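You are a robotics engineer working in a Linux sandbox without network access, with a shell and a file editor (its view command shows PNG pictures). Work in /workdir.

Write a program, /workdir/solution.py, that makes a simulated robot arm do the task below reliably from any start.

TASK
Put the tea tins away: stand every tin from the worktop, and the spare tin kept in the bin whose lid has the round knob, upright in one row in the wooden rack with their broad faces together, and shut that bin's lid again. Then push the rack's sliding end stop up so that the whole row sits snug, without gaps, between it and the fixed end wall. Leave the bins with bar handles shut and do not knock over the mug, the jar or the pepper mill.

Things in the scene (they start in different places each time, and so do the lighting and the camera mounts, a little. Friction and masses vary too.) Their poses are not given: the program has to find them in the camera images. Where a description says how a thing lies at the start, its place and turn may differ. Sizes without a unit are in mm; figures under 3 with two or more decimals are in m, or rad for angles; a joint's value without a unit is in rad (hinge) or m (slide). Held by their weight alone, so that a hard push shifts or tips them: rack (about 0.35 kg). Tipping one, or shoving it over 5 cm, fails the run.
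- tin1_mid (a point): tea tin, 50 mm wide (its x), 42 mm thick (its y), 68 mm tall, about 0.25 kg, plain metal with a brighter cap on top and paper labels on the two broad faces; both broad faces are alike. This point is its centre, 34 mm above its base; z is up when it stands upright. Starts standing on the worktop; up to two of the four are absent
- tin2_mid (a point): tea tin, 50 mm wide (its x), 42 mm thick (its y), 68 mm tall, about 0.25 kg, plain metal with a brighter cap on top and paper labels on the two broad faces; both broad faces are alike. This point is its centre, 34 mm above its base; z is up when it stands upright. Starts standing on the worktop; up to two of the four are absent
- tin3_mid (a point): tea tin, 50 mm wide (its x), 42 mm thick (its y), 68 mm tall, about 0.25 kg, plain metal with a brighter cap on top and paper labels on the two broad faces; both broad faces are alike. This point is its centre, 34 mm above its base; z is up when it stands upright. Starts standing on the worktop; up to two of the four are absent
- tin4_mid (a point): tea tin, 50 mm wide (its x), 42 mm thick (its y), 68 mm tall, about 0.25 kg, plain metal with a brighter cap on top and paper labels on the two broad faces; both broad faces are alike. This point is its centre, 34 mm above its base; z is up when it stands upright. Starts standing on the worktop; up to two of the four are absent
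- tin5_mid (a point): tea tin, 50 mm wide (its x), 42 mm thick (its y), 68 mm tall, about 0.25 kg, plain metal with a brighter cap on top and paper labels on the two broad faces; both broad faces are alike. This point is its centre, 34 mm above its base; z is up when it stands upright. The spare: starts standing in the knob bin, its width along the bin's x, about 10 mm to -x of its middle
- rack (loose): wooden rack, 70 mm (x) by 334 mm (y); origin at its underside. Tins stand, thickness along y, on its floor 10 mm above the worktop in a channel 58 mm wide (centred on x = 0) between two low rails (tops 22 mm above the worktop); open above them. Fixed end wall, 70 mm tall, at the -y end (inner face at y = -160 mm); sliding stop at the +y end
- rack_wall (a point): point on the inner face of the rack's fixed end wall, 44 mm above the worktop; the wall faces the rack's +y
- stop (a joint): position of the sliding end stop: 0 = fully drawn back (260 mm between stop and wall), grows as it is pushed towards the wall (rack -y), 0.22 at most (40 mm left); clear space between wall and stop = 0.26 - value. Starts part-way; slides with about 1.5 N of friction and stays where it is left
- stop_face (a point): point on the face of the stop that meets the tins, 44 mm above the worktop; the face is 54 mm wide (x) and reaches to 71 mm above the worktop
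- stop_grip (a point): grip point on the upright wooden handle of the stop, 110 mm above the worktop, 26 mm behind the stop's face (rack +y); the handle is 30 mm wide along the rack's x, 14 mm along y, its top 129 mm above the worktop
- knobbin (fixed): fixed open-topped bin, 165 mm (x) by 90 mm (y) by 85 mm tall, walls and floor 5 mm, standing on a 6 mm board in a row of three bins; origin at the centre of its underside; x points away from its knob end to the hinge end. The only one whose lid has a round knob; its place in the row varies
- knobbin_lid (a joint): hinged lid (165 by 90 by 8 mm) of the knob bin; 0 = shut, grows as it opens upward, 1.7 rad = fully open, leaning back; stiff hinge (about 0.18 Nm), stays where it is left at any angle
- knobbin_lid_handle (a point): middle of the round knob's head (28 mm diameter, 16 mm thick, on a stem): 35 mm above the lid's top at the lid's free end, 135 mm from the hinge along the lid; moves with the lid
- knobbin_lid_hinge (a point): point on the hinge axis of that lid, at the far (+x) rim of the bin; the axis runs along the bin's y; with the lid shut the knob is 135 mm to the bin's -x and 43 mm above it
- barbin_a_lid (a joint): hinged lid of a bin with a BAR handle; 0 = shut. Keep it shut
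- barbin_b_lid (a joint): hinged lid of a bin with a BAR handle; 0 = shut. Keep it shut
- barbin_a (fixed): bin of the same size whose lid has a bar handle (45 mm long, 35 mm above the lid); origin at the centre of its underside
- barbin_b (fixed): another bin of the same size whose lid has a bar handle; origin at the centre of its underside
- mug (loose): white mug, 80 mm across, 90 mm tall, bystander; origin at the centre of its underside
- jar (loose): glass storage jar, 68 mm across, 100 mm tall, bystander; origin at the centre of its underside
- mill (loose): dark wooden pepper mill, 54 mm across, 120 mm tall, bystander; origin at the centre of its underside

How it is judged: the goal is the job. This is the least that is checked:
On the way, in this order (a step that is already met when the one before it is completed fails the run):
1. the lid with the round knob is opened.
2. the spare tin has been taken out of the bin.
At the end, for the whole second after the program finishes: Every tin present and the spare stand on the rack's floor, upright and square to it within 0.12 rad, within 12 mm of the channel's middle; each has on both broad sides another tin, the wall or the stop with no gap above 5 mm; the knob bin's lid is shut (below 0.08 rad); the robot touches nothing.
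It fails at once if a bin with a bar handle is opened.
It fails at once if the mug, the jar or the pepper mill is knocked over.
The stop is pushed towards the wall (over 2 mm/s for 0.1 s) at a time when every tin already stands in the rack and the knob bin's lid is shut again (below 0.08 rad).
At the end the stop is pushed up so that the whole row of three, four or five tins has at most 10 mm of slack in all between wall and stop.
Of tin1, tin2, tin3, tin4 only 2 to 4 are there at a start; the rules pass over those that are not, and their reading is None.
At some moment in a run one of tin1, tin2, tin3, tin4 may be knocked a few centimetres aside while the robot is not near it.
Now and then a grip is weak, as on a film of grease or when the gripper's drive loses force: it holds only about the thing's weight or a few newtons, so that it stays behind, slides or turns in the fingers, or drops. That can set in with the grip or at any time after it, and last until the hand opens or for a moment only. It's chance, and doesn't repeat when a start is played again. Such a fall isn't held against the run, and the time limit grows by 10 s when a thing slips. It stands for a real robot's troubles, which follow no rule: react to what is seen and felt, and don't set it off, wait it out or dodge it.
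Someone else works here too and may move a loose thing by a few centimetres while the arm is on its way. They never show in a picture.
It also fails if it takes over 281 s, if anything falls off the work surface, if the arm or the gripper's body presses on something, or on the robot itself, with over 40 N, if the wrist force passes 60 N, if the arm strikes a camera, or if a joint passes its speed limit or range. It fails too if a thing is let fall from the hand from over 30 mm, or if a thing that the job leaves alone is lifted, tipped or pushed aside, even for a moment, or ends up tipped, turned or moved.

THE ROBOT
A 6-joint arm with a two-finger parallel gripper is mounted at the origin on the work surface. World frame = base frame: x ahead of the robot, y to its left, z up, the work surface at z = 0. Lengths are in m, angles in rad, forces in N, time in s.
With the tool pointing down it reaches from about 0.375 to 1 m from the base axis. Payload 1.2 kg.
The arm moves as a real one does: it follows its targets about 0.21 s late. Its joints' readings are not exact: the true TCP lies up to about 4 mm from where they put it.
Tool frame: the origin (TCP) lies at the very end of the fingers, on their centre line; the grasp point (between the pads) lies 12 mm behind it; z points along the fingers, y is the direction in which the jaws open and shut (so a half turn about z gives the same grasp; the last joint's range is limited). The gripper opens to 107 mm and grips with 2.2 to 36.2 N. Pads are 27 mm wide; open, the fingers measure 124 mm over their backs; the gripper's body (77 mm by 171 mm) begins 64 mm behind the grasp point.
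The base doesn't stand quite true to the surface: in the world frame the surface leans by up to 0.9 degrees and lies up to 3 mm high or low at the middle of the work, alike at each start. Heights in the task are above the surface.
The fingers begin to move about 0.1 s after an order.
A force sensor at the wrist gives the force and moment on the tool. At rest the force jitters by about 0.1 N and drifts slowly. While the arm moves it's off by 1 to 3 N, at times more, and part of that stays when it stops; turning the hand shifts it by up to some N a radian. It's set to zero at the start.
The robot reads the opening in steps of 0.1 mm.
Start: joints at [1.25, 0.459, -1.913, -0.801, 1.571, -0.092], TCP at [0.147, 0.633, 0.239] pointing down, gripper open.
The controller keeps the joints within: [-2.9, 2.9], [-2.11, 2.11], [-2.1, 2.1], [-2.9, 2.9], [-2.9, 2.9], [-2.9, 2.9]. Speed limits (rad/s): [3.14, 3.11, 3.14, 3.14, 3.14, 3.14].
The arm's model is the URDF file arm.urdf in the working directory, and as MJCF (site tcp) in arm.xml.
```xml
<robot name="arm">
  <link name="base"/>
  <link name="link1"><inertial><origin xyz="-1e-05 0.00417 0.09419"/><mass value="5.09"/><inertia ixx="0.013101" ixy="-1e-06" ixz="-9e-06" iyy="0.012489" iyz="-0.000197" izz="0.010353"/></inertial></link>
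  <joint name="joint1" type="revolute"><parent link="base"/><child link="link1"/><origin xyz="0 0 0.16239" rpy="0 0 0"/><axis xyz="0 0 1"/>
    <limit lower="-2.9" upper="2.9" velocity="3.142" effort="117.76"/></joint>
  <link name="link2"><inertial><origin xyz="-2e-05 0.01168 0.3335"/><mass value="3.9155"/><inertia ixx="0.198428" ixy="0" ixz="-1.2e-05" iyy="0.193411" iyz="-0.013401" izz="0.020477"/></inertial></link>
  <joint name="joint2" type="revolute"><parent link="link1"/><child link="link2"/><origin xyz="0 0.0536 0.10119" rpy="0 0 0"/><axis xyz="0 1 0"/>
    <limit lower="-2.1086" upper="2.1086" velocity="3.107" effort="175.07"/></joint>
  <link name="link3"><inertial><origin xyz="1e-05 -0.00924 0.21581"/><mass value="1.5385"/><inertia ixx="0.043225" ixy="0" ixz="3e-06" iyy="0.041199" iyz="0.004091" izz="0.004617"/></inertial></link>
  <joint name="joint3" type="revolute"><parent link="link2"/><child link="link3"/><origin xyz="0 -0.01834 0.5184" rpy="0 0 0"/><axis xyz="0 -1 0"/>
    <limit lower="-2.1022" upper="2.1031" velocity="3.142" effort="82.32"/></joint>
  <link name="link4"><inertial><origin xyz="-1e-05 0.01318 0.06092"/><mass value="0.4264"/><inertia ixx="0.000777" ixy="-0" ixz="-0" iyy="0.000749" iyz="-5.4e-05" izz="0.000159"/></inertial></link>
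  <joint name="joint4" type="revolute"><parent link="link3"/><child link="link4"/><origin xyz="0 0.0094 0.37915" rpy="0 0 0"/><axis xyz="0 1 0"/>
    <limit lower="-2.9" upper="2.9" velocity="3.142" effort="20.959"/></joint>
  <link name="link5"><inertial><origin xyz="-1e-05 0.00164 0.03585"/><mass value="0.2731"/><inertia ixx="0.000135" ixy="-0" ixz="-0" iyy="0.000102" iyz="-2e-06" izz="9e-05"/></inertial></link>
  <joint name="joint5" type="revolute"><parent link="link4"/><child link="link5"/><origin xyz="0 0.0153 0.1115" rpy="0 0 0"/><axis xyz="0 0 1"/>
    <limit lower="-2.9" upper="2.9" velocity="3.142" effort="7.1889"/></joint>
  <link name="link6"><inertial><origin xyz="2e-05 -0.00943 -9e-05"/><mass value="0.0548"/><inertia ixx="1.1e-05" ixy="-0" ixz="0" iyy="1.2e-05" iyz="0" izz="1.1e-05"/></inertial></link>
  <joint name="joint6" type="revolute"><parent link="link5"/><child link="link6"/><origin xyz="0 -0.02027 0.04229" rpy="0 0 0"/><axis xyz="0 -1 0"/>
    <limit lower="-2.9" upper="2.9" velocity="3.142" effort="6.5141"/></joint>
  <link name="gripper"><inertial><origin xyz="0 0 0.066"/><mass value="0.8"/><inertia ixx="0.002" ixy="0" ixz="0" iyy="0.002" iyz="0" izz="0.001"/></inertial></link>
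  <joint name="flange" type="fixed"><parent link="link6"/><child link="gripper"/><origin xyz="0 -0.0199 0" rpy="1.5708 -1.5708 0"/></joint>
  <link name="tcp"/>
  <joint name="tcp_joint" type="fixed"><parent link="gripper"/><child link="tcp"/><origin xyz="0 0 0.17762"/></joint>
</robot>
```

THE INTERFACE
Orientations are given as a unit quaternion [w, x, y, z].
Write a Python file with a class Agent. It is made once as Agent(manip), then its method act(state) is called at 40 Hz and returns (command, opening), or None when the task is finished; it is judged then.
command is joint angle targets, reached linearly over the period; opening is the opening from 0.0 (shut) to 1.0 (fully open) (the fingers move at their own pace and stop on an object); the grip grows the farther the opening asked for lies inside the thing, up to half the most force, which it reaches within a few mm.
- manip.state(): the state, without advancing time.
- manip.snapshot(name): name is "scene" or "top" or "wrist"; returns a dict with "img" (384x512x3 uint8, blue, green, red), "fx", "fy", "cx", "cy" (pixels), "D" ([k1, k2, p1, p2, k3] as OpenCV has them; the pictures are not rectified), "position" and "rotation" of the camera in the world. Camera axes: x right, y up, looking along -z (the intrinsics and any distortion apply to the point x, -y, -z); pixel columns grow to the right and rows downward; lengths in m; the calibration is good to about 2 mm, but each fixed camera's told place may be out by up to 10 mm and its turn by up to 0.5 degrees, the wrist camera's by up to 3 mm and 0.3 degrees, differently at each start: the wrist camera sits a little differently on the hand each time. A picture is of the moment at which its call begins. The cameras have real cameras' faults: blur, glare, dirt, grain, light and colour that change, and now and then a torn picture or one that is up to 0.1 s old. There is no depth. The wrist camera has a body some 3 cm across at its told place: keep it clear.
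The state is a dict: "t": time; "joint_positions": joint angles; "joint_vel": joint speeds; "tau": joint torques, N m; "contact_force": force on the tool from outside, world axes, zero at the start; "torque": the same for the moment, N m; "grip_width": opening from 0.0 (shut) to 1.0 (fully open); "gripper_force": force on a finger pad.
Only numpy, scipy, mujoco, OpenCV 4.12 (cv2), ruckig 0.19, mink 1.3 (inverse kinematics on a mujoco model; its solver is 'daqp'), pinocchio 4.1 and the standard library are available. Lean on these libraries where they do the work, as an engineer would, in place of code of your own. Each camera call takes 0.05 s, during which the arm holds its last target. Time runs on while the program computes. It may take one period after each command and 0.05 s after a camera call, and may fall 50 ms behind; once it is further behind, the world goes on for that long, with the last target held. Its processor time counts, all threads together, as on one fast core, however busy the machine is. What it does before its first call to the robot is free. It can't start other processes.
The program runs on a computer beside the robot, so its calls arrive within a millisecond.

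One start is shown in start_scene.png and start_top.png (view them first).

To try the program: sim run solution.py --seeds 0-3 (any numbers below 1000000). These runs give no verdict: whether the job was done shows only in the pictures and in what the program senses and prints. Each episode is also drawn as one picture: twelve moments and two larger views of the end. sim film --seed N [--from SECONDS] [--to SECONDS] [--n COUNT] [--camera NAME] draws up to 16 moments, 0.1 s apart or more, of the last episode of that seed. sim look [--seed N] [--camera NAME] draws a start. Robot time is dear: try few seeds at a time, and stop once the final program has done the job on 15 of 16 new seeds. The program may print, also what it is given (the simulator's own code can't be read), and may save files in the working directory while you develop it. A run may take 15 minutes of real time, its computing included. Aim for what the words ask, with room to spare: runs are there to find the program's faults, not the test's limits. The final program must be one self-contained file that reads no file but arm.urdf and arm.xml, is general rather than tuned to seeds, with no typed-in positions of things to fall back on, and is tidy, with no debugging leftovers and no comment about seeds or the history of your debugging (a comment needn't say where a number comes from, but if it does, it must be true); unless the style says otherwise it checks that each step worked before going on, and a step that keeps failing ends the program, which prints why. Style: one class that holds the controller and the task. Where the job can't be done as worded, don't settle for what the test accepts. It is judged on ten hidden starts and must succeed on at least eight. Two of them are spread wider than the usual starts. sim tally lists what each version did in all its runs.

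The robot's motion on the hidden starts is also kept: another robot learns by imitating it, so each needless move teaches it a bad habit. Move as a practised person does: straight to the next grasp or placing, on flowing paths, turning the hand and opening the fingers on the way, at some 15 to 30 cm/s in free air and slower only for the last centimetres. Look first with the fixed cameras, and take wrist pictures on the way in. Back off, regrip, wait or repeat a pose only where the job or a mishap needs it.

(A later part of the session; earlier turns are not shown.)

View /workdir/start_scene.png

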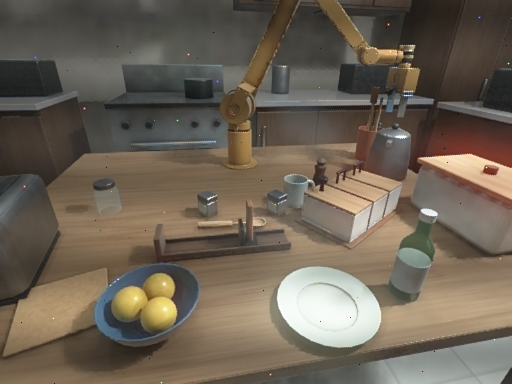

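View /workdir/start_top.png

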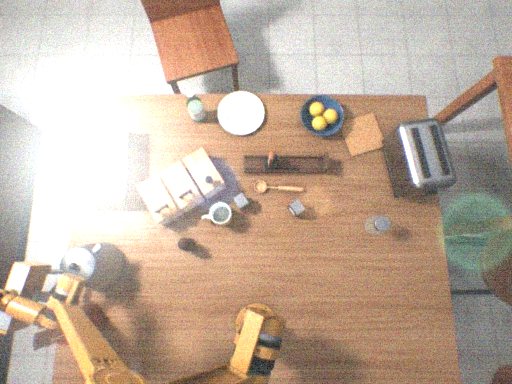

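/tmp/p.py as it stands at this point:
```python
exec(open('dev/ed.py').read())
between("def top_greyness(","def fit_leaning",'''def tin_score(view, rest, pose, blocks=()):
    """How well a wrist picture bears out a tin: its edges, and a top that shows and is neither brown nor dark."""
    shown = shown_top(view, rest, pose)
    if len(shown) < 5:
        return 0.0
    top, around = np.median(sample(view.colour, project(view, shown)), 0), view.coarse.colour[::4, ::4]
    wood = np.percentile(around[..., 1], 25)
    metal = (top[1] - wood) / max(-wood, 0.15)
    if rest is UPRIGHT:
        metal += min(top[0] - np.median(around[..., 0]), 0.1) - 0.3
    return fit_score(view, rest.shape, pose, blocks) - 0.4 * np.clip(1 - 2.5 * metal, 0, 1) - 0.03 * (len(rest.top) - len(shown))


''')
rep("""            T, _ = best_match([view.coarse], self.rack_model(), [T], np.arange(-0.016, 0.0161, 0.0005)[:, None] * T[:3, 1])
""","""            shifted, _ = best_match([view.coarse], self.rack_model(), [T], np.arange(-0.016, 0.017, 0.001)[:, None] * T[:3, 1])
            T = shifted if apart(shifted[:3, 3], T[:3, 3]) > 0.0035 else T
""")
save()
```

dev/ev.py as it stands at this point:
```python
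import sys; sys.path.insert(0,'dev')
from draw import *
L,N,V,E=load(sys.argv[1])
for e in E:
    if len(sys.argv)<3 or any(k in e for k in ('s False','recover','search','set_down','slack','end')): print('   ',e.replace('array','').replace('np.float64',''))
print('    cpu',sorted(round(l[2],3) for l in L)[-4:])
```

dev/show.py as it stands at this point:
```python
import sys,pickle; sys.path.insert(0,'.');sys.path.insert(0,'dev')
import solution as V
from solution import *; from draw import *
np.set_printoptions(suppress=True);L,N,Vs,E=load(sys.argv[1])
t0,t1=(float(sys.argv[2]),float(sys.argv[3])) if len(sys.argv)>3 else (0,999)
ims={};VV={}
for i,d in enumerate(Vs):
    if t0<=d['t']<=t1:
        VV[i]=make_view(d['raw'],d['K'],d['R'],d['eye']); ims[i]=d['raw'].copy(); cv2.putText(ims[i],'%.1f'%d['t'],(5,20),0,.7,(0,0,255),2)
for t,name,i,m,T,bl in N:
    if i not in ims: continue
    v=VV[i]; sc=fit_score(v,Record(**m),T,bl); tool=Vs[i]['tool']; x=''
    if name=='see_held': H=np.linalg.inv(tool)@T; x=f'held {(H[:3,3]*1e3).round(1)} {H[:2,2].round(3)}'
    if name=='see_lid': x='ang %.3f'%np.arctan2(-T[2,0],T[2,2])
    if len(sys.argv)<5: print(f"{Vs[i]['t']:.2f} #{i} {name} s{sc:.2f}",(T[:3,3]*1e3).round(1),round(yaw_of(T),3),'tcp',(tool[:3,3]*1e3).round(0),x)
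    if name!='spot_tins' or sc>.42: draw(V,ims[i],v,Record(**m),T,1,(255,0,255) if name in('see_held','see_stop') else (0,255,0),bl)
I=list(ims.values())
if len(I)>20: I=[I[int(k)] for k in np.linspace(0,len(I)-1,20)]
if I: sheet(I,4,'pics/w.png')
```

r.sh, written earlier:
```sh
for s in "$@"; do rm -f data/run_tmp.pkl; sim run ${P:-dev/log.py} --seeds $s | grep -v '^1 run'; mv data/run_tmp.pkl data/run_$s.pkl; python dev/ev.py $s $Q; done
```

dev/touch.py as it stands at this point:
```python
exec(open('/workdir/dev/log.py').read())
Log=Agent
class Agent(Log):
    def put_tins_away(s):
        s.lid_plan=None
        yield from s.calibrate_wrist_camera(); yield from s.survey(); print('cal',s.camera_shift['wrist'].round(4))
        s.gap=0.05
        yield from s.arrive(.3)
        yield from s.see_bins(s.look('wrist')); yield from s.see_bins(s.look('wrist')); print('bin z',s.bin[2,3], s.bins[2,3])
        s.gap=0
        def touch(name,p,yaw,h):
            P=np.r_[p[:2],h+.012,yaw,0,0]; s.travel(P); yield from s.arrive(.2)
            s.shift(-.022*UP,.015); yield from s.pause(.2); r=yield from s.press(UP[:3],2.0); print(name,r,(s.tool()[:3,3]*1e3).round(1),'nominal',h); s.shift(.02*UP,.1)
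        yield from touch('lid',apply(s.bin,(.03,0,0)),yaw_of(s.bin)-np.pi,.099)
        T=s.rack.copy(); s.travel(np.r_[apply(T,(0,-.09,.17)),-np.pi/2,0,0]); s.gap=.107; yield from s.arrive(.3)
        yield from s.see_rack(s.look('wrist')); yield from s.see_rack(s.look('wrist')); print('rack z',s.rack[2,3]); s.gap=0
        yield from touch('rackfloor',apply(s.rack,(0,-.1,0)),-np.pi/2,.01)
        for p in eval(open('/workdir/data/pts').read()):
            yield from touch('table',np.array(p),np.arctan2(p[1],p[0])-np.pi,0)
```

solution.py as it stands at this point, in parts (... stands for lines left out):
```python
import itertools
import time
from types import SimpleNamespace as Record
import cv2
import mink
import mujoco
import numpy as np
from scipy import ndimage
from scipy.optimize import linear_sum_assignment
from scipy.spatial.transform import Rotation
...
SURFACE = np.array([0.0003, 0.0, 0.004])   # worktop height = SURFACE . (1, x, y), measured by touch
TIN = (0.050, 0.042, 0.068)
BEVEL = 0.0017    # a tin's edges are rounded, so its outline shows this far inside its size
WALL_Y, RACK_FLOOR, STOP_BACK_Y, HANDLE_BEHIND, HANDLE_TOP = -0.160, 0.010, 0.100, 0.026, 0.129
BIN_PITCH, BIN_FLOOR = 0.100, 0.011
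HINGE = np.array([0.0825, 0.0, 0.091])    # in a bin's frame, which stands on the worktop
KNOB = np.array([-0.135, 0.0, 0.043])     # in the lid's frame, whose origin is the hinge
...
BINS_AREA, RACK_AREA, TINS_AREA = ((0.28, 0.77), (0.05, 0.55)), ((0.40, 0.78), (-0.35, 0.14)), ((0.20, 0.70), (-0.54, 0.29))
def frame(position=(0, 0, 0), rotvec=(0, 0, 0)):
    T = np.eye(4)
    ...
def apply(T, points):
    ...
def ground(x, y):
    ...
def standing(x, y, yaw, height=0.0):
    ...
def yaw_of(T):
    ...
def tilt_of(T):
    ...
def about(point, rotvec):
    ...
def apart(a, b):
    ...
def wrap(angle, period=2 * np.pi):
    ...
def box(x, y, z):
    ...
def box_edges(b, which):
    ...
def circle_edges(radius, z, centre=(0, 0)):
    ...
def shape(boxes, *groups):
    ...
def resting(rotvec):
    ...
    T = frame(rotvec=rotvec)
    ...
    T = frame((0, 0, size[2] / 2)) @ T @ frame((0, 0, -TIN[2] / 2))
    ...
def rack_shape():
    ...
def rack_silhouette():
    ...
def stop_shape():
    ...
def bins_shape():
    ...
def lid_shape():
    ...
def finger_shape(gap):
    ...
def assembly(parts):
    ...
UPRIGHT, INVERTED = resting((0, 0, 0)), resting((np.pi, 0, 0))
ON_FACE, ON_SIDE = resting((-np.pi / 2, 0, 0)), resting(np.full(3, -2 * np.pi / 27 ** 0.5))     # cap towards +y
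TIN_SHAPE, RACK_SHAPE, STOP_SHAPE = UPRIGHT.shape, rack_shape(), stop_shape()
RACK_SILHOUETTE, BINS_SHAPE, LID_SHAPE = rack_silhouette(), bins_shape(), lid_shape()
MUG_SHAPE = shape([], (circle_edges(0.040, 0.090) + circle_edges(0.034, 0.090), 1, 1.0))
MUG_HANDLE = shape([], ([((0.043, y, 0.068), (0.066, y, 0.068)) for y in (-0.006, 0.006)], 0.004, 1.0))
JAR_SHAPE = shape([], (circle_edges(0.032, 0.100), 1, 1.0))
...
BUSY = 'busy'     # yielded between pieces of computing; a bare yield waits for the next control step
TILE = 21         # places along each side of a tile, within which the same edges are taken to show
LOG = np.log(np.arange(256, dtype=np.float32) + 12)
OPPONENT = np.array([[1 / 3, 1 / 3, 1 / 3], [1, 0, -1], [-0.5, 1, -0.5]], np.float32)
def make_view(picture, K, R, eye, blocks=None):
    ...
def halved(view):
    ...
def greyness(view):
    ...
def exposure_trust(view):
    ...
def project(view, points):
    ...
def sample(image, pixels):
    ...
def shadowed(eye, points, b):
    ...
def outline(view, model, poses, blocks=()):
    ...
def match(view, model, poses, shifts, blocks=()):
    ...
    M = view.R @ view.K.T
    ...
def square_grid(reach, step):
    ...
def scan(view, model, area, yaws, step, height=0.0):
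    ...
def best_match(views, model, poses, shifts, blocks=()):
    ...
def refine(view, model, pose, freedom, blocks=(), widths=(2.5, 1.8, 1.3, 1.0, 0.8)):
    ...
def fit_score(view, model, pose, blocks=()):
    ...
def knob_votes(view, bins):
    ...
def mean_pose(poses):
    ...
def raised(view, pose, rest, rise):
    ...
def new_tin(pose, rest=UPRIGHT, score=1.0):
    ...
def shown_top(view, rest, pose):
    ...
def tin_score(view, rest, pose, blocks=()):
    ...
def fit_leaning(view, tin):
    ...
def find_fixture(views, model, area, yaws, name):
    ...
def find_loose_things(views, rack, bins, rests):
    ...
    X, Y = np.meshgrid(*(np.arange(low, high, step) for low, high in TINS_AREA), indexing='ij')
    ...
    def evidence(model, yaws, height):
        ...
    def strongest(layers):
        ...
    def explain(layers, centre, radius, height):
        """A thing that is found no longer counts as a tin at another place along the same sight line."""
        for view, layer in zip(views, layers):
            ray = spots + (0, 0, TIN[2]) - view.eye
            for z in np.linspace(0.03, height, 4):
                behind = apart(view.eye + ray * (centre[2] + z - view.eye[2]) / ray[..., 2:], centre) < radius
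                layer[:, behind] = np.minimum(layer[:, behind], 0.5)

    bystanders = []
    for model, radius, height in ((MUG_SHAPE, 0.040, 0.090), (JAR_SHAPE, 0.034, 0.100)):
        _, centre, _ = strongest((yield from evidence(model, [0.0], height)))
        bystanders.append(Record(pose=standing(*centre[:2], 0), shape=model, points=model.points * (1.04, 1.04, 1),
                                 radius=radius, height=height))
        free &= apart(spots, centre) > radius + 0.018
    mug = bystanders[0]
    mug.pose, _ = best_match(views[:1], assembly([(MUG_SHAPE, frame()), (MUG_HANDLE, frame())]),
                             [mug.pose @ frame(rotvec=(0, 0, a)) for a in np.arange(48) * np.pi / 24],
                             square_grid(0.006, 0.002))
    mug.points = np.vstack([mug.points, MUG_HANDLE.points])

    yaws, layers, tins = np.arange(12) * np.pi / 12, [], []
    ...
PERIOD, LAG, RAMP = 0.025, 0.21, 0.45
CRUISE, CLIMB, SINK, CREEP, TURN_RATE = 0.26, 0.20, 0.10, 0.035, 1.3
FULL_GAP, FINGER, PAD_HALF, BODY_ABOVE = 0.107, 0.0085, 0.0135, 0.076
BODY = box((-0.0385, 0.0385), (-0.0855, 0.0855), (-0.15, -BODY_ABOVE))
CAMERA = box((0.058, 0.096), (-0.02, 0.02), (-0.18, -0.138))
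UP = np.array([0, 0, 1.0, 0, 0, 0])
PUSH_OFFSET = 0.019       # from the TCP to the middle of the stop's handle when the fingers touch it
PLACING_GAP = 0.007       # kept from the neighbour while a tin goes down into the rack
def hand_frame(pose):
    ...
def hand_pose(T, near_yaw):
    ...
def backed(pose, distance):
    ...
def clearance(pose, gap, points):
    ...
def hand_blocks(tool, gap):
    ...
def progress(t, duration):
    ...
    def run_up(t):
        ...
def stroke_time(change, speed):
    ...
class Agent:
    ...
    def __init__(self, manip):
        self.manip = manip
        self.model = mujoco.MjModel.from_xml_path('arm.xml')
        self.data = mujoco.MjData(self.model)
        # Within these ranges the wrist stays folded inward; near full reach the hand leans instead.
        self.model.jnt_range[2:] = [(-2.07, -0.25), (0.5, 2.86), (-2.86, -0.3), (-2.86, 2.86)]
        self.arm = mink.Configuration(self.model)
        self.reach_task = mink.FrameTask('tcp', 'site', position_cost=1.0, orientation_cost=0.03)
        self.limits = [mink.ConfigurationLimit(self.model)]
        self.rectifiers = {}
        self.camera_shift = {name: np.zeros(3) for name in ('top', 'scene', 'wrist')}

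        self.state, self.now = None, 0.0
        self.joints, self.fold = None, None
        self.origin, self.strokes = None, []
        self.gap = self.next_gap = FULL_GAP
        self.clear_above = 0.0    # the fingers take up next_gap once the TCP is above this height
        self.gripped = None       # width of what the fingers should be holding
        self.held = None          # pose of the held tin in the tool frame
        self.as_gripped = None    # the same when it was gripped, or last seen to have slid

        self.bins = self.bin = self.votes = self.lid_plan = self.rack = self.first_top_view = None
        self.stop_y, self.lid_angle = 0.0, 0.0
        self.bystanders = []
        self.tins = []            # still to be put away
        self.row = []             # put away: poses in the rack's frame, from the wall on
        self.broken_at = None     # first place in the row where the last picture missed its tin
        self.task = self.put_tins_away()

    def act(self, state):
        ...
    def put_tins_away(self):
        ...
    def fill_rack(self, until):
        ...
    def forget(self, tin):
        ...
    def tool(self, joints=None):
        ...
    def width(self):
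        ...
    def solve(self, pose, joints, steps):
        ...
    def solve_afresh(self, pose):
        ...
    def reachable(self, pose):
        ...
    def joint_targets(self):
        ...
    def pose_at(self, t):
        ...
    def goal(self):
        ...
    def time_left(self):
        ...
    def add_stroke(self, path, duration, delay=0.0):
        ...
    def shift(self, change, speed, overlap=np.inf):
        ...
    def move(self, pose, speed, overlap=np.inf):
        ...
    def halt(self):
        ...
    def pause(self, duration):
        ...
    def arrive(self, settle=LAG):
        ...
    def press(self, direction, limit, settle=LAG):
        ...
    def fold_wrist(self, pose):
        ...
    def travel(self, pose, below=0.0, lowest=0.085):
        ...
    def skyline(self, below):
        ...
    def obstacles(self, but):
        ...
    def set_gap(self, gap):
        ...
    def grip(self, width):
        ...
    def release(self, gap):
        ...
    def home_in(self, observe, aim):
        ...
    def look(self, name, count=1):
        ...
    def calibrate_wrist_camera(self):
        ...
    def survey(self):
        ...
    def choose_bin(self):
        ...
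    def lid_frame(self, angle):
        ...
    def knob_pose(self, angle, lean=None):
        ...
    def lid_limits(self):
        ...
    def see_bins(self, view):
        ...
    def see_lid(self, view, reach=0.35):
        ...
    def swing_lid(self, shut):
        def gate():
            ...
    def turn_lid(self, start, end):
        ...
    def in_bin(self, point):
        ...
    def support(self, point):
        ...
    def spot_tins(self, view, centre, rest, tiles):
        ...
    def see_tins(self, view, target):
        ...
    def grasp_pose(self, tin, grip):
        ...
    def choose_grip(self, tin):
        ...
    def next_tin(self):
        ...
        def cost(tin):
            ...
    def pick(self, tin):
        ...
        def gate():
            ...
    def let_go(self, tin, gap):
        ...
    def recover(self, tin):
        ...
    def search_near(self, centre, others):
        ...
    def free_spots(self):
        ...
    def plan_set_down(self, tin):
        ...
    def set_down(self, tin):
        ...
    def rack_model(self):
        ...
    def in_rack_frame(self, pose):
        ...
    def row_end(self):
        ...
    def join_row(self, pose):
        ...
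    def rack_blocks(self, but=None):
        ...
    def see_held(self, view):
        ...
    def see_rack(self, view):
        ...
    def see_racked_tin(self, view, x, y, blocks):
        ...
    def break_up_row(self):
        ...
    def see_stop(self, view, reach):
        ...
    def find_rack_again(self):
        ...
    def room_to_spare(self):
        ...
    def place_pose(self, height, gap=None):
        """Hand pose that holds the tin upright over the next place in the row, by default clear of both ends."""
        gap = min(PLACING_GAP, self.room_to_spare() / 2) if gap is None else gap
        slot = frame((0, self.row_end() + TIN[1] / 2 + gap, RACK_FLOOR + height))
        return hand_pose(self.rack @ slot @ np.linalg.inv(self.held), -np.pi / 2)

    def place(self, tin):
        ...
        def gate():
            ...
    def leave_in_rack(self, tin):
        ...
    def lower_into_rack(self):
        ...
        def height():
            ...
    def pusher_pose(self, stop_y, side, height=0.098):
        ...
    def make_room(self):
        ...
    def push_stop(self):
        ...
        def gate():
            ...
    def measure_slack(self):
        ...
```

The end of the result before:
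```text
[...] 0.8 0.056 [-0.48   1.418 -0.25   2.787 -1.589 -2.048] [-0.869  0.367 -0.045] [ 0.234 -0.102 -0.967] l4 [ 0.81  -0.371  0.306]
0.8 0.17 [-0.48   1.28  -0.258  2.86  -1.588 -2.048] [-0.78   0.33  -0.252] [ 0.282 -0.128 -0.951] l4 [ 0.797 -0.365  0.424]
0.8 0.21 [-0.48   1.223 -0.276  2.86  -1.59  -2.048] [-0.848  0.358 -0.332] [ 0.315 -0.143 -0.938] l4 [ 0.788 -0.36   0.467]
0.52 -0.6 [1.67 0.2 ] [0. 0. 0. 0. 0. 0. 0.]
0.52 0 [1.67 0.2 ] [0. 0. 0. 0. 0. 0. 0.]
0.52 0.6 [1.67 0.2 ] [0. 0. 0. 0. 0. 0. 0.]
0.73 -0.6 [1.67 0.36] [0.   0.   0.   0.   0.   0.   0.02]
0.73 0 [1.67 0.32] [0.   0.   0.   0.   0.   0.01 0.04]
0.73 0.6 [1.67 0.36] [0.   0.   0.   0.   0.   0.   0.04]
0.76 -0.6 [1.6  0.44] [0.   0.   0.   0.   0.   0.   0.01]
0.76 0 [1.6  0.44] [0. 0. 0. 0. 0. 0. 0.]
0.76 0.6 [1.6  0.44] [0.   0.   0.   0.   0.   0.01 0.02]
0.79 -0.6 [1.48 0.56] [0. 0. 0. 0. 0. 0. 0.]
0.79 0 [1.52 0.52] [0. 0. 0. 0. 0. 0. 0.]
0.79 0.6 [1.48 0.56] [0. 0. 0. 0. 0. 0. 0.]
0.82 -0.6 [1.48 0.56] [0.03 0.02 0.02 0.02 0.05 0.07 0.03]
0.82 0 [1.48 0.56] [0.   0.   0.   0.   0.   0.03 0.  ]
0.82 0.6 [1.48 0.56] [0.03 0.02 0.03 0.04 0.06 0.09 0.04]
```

```bash
cd /workdir; export OPENBLAS_NUM_THREADS=1; cat > /tmp/p.py <<'E'
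exec(open('dev/ed.py').read())
rep("""        return hand_pose(self.rack @ slot @ np.linalg.inv(self.held), -np.pi / 2)
""","""        pose = hand_pose(self.rack @ slot @ np.linalg.inv(self.held), -np.pi / 2)
        if np.linalg.norm(pose[:2]) > 0.66:       # the hand may have to lean: keep the tin's base over its place
            pose[:3] += ((hand_frame(pose) - self.tool(self.solve_afresh(pose))) @ self.held)[:3, 3]
        return pose
""")
between("    bystanders = []\n","    mug = bystanders[0]","""    kinds, rims, pairs = ((MUG_SHAPE, 0.040, 0.090), (JAR_SHAPE, 0.034, 0.100)), [], []
    for model, _, height in kinds:
        rims.append((yield from evidence(model, [0.0], height)))
    for first in (0, 1):      # each rim is a fair match for the other, so try giving either the first choice
        one = strongest(rims[first])
        other = strongest(rims[1 - first] * (apart(spots, one[1]) > 0.06))
        pairs.append((other, one) if first else (one, other))
    bystanders = []
    for (model, radius, height), (_, centre, _) in zip(kinds, max(pairs, key=lambda pair: pair[0][2] + pair[1][2])):
        bystanders.append(Record(pose=standing(*centre[:2], 0), shape=model, points=model.points * (1.04, 1.04, 1),
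                                 radius=radius, height=height))
        free &= apart(spots, centre) > radius + 0.018
""")
save()
E
python /tmp/p.py; python dev/off.py 0 48 | tail -3
cat > dev/drop.py <<'E'
exec(open('/workdir/dev/log.py').read())
Logged=Agent; DROPS=eval(open('/workdir/dev/drops').read())
class Agent(Logged):
    n=0; was=False; t0=0
    def act(s,st):
        r=super().act(st); h=s.held is not None
        if h and not s.was: s.n+=1; s.t0=st['t']
        s.was=h
        if r and h and s.n in DROPS and 0<st['t']-s.t0-DROPS[s.n]<.4: return r[0],.58
        return r
E
echo '{2:1.3}' > dev/drops; P=dev/drop.py Q=1 bash dev/r.sh 2 | cut -c1-200
```

```text
 [ 0.504 -0.225 -0.121  0.592  0.431  0.167 -0.055  0.573  1.67   0.2    0.33   0.014  0.372 -0.512] 
 [ 0.685 -0.006  0.125  0.714  0.596  0.394  0.994  0.734  1.67   0.36   0.502  0.262  0.584 -0.324] 
 [ 0.284 -0.432] [0.552 0.116] [0.416 0.606]
seed 2: ran (88.78 s, 0.21 s of it while the program computed)
  peaks (forces smoothed over 0.04 s; joint_speed as a share of its limit): {'wrist_N': 32.28, 'joint_speed': 0.52}; upsets: ['tin1 was moved 19 mm at 26.8 s', 'tin4 knocked at 55.0 s']
  printed:
    A tin slipped from the fingers at 30.7 s.
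    The row was found disturbed at 56.3 s.
    Done: 3 tins stand snug in the rack and the lid is shut.
    CHECK n 3 x [-0.1  0.   0.2] gaps [1.9 0.  0.1 0.5] yaw [ 0. -0. -0.] s [0.92 0.94 0.96] slack 2.5 lid 0.000
seed 2 drawn, picture: /workdir/pics/film_71_2.png
    34.01 search_near (([0.042, 0.068, 0.05 ]), False, np.float32(0.78), ([ 0.5  , -0.257, -0.001]), (0.0))
    34.01 recover 3.27s None 
    48.81 set_down 4.35s None 
    51.16 search_near (([0.05 , 0.042, 0.068]), False, np.float32(0.83), ([ 0.342, -0.202, -0.001]), (0.0))
    51.16 recover 2.35s None 
    56.26 home_in 2.60s False 
    59.76 set_down 3.50s None 
    62.33 search_near (([0.05 , 0.042, 0.068]), False, np.float32(0.85), ([ 0.588, -0.312,  0.009]), (0.0))
    62.33 recover 2.58s None 
    64.38 search_near (([0.05 , 0.042, 0.068]), False, np.float32(0.74), ([ 0.341, -0.209, -0.001]), (0.0))
    64.38 recover 2.05s None 
    69.16 lower_into_rack 0.67s False ('base', ([   0.2, -101.4,   75.2]), 'held', ([-0. , -0.2, 47.1]), ([-0.005, -0.002]))
    70.51 lower_into_rack 0.70s False ('base', ([  -0.2, -102.7,   73.3]), 'held', ([-1.2, -0.3, 46.1]), ([-0.01 , -0.006]))
    71.83 lower_into_rack 0.67s False ('base', ([  -0.6, -102.3,   75.2]), 'held', ([ 5.7, -0.2, 42. ]), ([-0.151, -0.008]))
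    86.21 slack -0.0009999999999999731
    86.21 end
    cpu [0.035, 0.042, 0.044, 0.097]
```

```bash
cd /workdir; export OPENBLAS_NUM_THREADS=1; python dev/ev.py 2 | cut -c1-170 | sed -n 12,70p; python dev/show.py 2 54 75 | grep -v -E 'held|spot' | head -70; sim film --seed 2 --from 30 --to 51 --n 16
```

View /workdir/pics/w.png

```text
    28.71 pick 3.48s True ({'crosswise': False, 'width': 0.05, 'lean': 0.0, 'depth': 0.022, 'margin': 0.008, 'slide': 0}, ([0.05 , 0.042, 0.068]))
    30.63 home_in 1.92s True 
    34.01 search_near (([0.042, 0.068, 0.05 ]), False, np.float32(0.78), ([ 0.5  , -0.257, -0.001]), (0.0))
    34.01 recover 3.27s None 
    35.26 home_in 1.25s True 
    36.36 pick 2.35s True ({'crosswise': False, 'width': 0.05, 'lean': 0.0, 'depth': 0.011, 'margin': 0.008, 'slide': 0}, ([0.05 , 0.042, 0.068]))
    38.88 home_in 2.52s True 
    40.53 press 1.65s True 
    40.53 lower_into_rack 1.65s True ('base', ([  0.4, -95.6,   7.4]), 'held', ([ 0.4, -0.2, 65.2]), ([-0.014, -0.006]))
    40.78 place 4.42s None (([  1.1, -96.4]), 'stop', (0.9))
    44.46 pick 3.68s True ({'crosswise': False, 'width': (0.04200000000000002), 'lean': 0.35, 'depth': (0.033000000000000036), 'margin': 0.011, 'slide': 0.008}, ([0.042, 
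    48.31 press 1.05s True 
    48.81 set_down 4.35s None 
    51.16 search_near (([0.05 , 0.042, 0.068]), False, np.float32(0.83), ([ 0.342, -0.202, -0.001]), (0.0))
    51.16 recover 2.35s None 
    52.43 home_in 1.28s True 
    53.66 pick 2.50s True ({'crosswise': False, 'width': 0.05, 'lean': 0.0, 'depth': 0.022, 'margin': 0.008, 'slide': 0}, ([0.05 , 0.042, 0.068]))
    56.26 home_in 2.60s False 
    59.26 press 1.02s True 
    59.76 set_down 3.50s None 
    59.76 place 6.10s None (([   0.8, -162.1]), 'stop', (0.9))
    62.33 search_near (([0.05 , 0.042, 0.068]), False, np.float32(0.85), ([ 0.588, -0.312,  0.009]), (0.0))
    62.33 recover 2.58s None 
    64.38 search_near (([0.05 , 0.042, 0.068]), False, np.float32(0.74), ([ 0.341, -0.209, -0.001]), (0.0))
    64.38 recover 2.05s None 
    65.96 home_in 1.57s True 
    67.16 pick 2.77s True ({'crosswise': False, 'width': 0.05, 'lean': 0.0, 'depth': 0.022, 'margin': 0.008, 'slide': 0}, ([0.05 , 0.042, 0.068]))
    68.48 home_in 1.33s True 
    69.08 press 0.60s True 
    69.16 lower_into_rack 0.67s False ('base', ([   0.2, -101.4,   75.2]), 'held', ([-0. , -0.2, 47.1]), ([-0.005, -0.002]))
    69.81 home_in 0.65s True 
    70.43 press 0.62s True 
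    70.51 lower_into_rack 0.70s False ('base', ([  -0.2, -102.7,   73.3]), 'held', ([-1.2, -0.3, 46.1]), ([-0.01 , -0.006]))
    71.16 home_in 0.65s True 
    71.76 press 0.60s True 
    71.83 lower_into_rack 0.67s False ('base', ([  -0.6, -102.3,   75.2]), 'held', ([ 5.7, -0.2, 42. ]), ([-0.151, -0.008]))
    72.48 home_in 0.65s True 
    74.13 press 1.65s True 
    74.13 lower_into_rack 1.65s True ('base', ([  0.1, -95.9,   9. ]), 'held', ([ 4.5, -0.2, 40.9]), ([-0.157, -0.01 ]))
    74.38 place 7.23s None (([  0.5, -98.6]), 'stop', (0.3))
    76.28 home_in 1.90s True 
    77.51 pick 3.12s True ({'crosswise': False, 'width': 0.05, 'lean': 0.0, 'depth': 0.022, 'margin': 0.008, 'slide': 0}, ([0.05 , 0.042, 0.068]))
    79.41 home_in 1.90s True 
    81.08 press 1.67s True 
    81.08 lower_into_rack 1.67s True ('base', ([  0.1, -55.5,   8.4]), 'held', ([ 0. , -0.3, 47.1]), ([-0.005, -0.001]))
    81.33 place 3.82s None (([  0.4, -55.7]), 'stop', (-2.3))
    82.73 home_in 1.40s True 
    86.21 slack -0.0009999999999999731
    86.21 push_stop 4.88s True 
    86.21 end
    cpu [0.035, 0.042, 0.044, 0.097]
55.21 #46 see_racked_tin s0.80 [ 581.2 -363.5    8.8] -0.124 tcp [ 521. -255.  173.] 
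55.21 #46 see_racked_tin s0.85 [ 585.1 -312.7    9. ] -0.103 tcp [ 521. -255.  173.] 
55.21 #46 see_rack s0.37 [ 600.  -227.1   -0.6] -0.133 tcp [ 521. -255.  173.] 
55.41 #47 see_rack s0.18 [ 600.  -227.1   -0.6] -0.133 tcp [ 561. -266.  172.] 
55.56 #48 see_racked_tin s0.87 [ 583.6 -363.1    8.8] -0.129 tcp [ 584. -272.  166.] 
55.56 #48 see_racked_tin s0.80 [ 587.  -311.6    9.1] -0.12 tcp [ 584. -272.  166.] 
55.56 #48 see_rack s0.26 [ 603.6 -226.9   -0.6] -0.15 tcp [ 584. -272.  166.] 
55.71 #49 see_racked_tin s0.55 [ 585.1 -350.     8.9] -0.12 tcp [ 592. -269.  156.] 
55.71 #49 see_racked_tin s0.28 [ 590.8 -290.4    9.1] -0.179 tcp [ 592. -269.  156.] 
55.71 #49 see_rack s0.22 [ 608.  -206.2   -0.5] -0.166 tcp [ 592. -269.  156.] 
55.86 #50 see_racked_tin s0.59 [ 585.1 -354.5    8.9] -0.123 tcp [ 594. -266.  147.] 
55.86 #50 see_racked_tin s0.27 [ 590.8 -290.5    9.1] -0.164 tcp [ 594. -266.  147.] 
55.86 #50 see_rack s0.29 [ 606.6 -203.8   -0.5] -0.149 tcp [ 594. -266.  147.] 
56.01 #51 see_racked_tin s0.92 [ 584.1 -362.9    8.8] -0.134 tcp [ 596. -265.  141.] 
56.01 #51 see_racked_tin s0.24 [ 590.6 -291.     9.1] -0.144 tcp [ 596. -265.  141.] 
56.01 #51 see_rack s0.30 [ 605.9 -202.6   -0.5] -0.14 tcp [ 596. -265.  141.] 
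56.16 #52 see_racked_tin s0.93 [ 584.3 -363.4    8.8] -0.128 tcp [ 597. -265.  138.] 
56.16 #52 see_racked_tin s0.24 [ 589.6 -295.1    9.1] -0.123 tcp [ 597. -265.  138.] 
56.16 #52 see_rack s0.29 [ 604.8 -202.5   -0.5] -0.132 tcp [ 597. -265.  138.] 
67.38 #57 see_racked_tin s0.34 [ 583.  -386.1    8.8] -0.134 tcp [ 588. -312.   56.] 
67.38 #57 see_rack s0.34 [ 603.8 -227.7   -0.6] -0.14 tcp [ 588. -312.   56.] 
67.61 #58 see_racked_tin s0.32 [ 582.2 -386.     8.8] -0.136 tcp [ 587. -311.   62.] 
67.61 #58 see_rack s0.33 [ 603.3 -227.2   -0.6] -0.14 tcp [ 587. -311.   62.] 
67.83 #59 see_racked_tin s0.29 [ 581.2 -386.2    8.8] -0.129 tcp [ 588. -312.   99.] 
67.83 #59 see_rack s0.35 [ 599.7 -227.2   -0.6] -0.115 tcp [ 588. -312.   99.] 
68.03 #60 see_stop s0.50 [ 601.8 -225.6   -0.6] -0.131 tcp [ 589. -313.  137.] 
68.03 #60 see_racked_tin s0.22 [ 581.4 -388.3    8.7] -0.111 tcp [ 589. -313.  137.] 
68.03 #60 see_rack s0.32 [ 601.8 -227.5   -0.6] -0.131 tcp [ 589. -313.  137.] 
68.16 #61 see_racked_tin s0.47 [ 582.2 -378.8    8.8] -0.129 tcp [ 590. -314.  152.] 
68.16 #61 see_rack s0.34 [ 601.  -226.8   -0.6] -0.123 tcp [ 590. -314.  152.] 
68.28 #62 see_racked_tin s0.48 [ 582.  -378.6    8.8] -0.124 tcp [ 590. -315.  155.] 
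68.28 #62 see_rack s0.36 [ 599.6 -226.7   -0.6] -0.115 tcp [ 590. -315.  155.] 
68.41 #63 see_racked_tin s0.46 [ 582.1 -378.7    8.8] -0.134 tcp [ 590. -315.  150.] 
68.41 #63 see_rack s0.34 [ 601.8 -227.    -0.6] -0.131 tcp [ 590. -315.  150.] 
69.16 #65 see_racked_tin s0.44 [ 582.3 -379.1    8.8] -0.13 tcp [ 589. -329.  121.] 
69.16 #65 see_rack s0.38 [ 601.2 -226.8   -0.6] -0.122 tcp [ 589. -329.  121.] 
69.38 #66 see_racked_tin s0.47 [ 583.1 -379.4    8.8] -0.116 tcp [ 589. -329.  120.] 
69.38 #66 see_rack s0.38 [ 598.6 -226.9   -0.6] -0.105 tcp [ 589. -329.  120.] 
69.61 #67 see_stop s0.47 [ 603.7 -225.2   -0.6] -0.139 tcp [ 588. -330.  131.] 
69.61 #67 see_racked_tin s0.44 [ 582.5 -379.6    8.8] -0.134 tcp [ 588. -330.  131.] 
69.61 #67 see_rack s0.36 [ 603.8 -227.7   -0.6] -0.139 tcp [ 588. -330.  131.] 
69.73 #68 see_stop s0.66 [ 600.6 -225.4   -0.6] -0.114 tcp [ 588. -331.  146.] 
69.73 #68 see_racked_tin s0.49 [ 582.3 -379.5    8.8] -0.128 tcp [ 588. -331.  146.] 
69.73 #68 see_rack s0.34 [ 599.7 -227.1   -0.6] -0.114 tcp [ 588. -331.  146.] 
70.51 #70 see_racked_tin s0.44 [ 582.7 -379.9    8.8] -0.142 tcp [ 587. -332.  118.] 
70.51 #70 see_rack s0.36 [ 605.  -227.4   -0.6] -0.148 tcp [ 587. -332.  118.] 
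70.73 #71 see_racked_tin s0.45 [ 583.1 -380.2    8.8] -0.13 tcp [ 587. -332.  117.] 
70.73 #71 see_rack s0.40 [ 600.2 -227.1   -0.6] -0.114 tcp [ 587. -332.  117.] 
70.96 #72 see_racked_tin s0.46 [ 582.9 -379.9    8.8] -0.129 tcp [ 586. -333.  127.] 
70.96 #72 see_rack s0.36 [ 597.5 -226.3   -0.6] -0.097 tcp [ 586. -333.  127.] 
71.08 #73 see_stop s0.49 [ 602.6 -226.1   -0.6] -0.131 tcp [ 587. -333.  143.] 
71.08 #73 see_racked_tin s0.44 [ 582.5 -379.6    8.8] -0.133 tcp [ 587. -333.  143.] 
71.08 #73 see_rack s0.38 [ 602.4 -227.    -0.6] -0.131 tcp [ 587. -333.  143.] 
71.83 #75 see_racked_tin s0.54 [ 582.9 -376.8    8.8] -0.1 tcp [ 588. -330.  116.] 
71.83 #75 see_rack s0.39 [ 599.9 -227.1   -0.6] -0.114 tcp [ 588. -330.  116.] 
72.06 #76 see_stop s0.47 [ 601.8 -227.    -0.6] -0.122 tcp [ 588. -330.  115.] 
72.06 #76 see_racked_tin s0.48 [ 584.7 -371.2    8.8] -0.129 tcp [ 588. -330.  115.] 
72.06 #76 see_rack s0.40 [ 601.6 -227.3   -0.6] -0.122 tcp [ 588. -330.  115.] 
72.28 #77 see_racked_tin s0.85 [ 585.2 -365.9    8.8] -0.126 tcp [ 587. -331.  126.] 
72.28 #77 see_rack s0.40 [ 601.1 -227.8   -0.6] -0.122 tcp [ 587. -331.  126.] 
72.41 #78 see_racked_tin s0.81 [ 584.8 -365.     8.8] -0.128 tcp [ 588. -331.  141.] 
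72.41 #78 see_rack s0.38 [ 602.2 -227.5   -0.6] -0.13 tcp [ 588. -331.  141.] 
74.38 #79 see_racked_tin s0.95 [ 589.9 -325.4    9. ] -0.134 tcp [ 589. -326.   48.] 
picture: /workdir/pics/part_1_2.png
```

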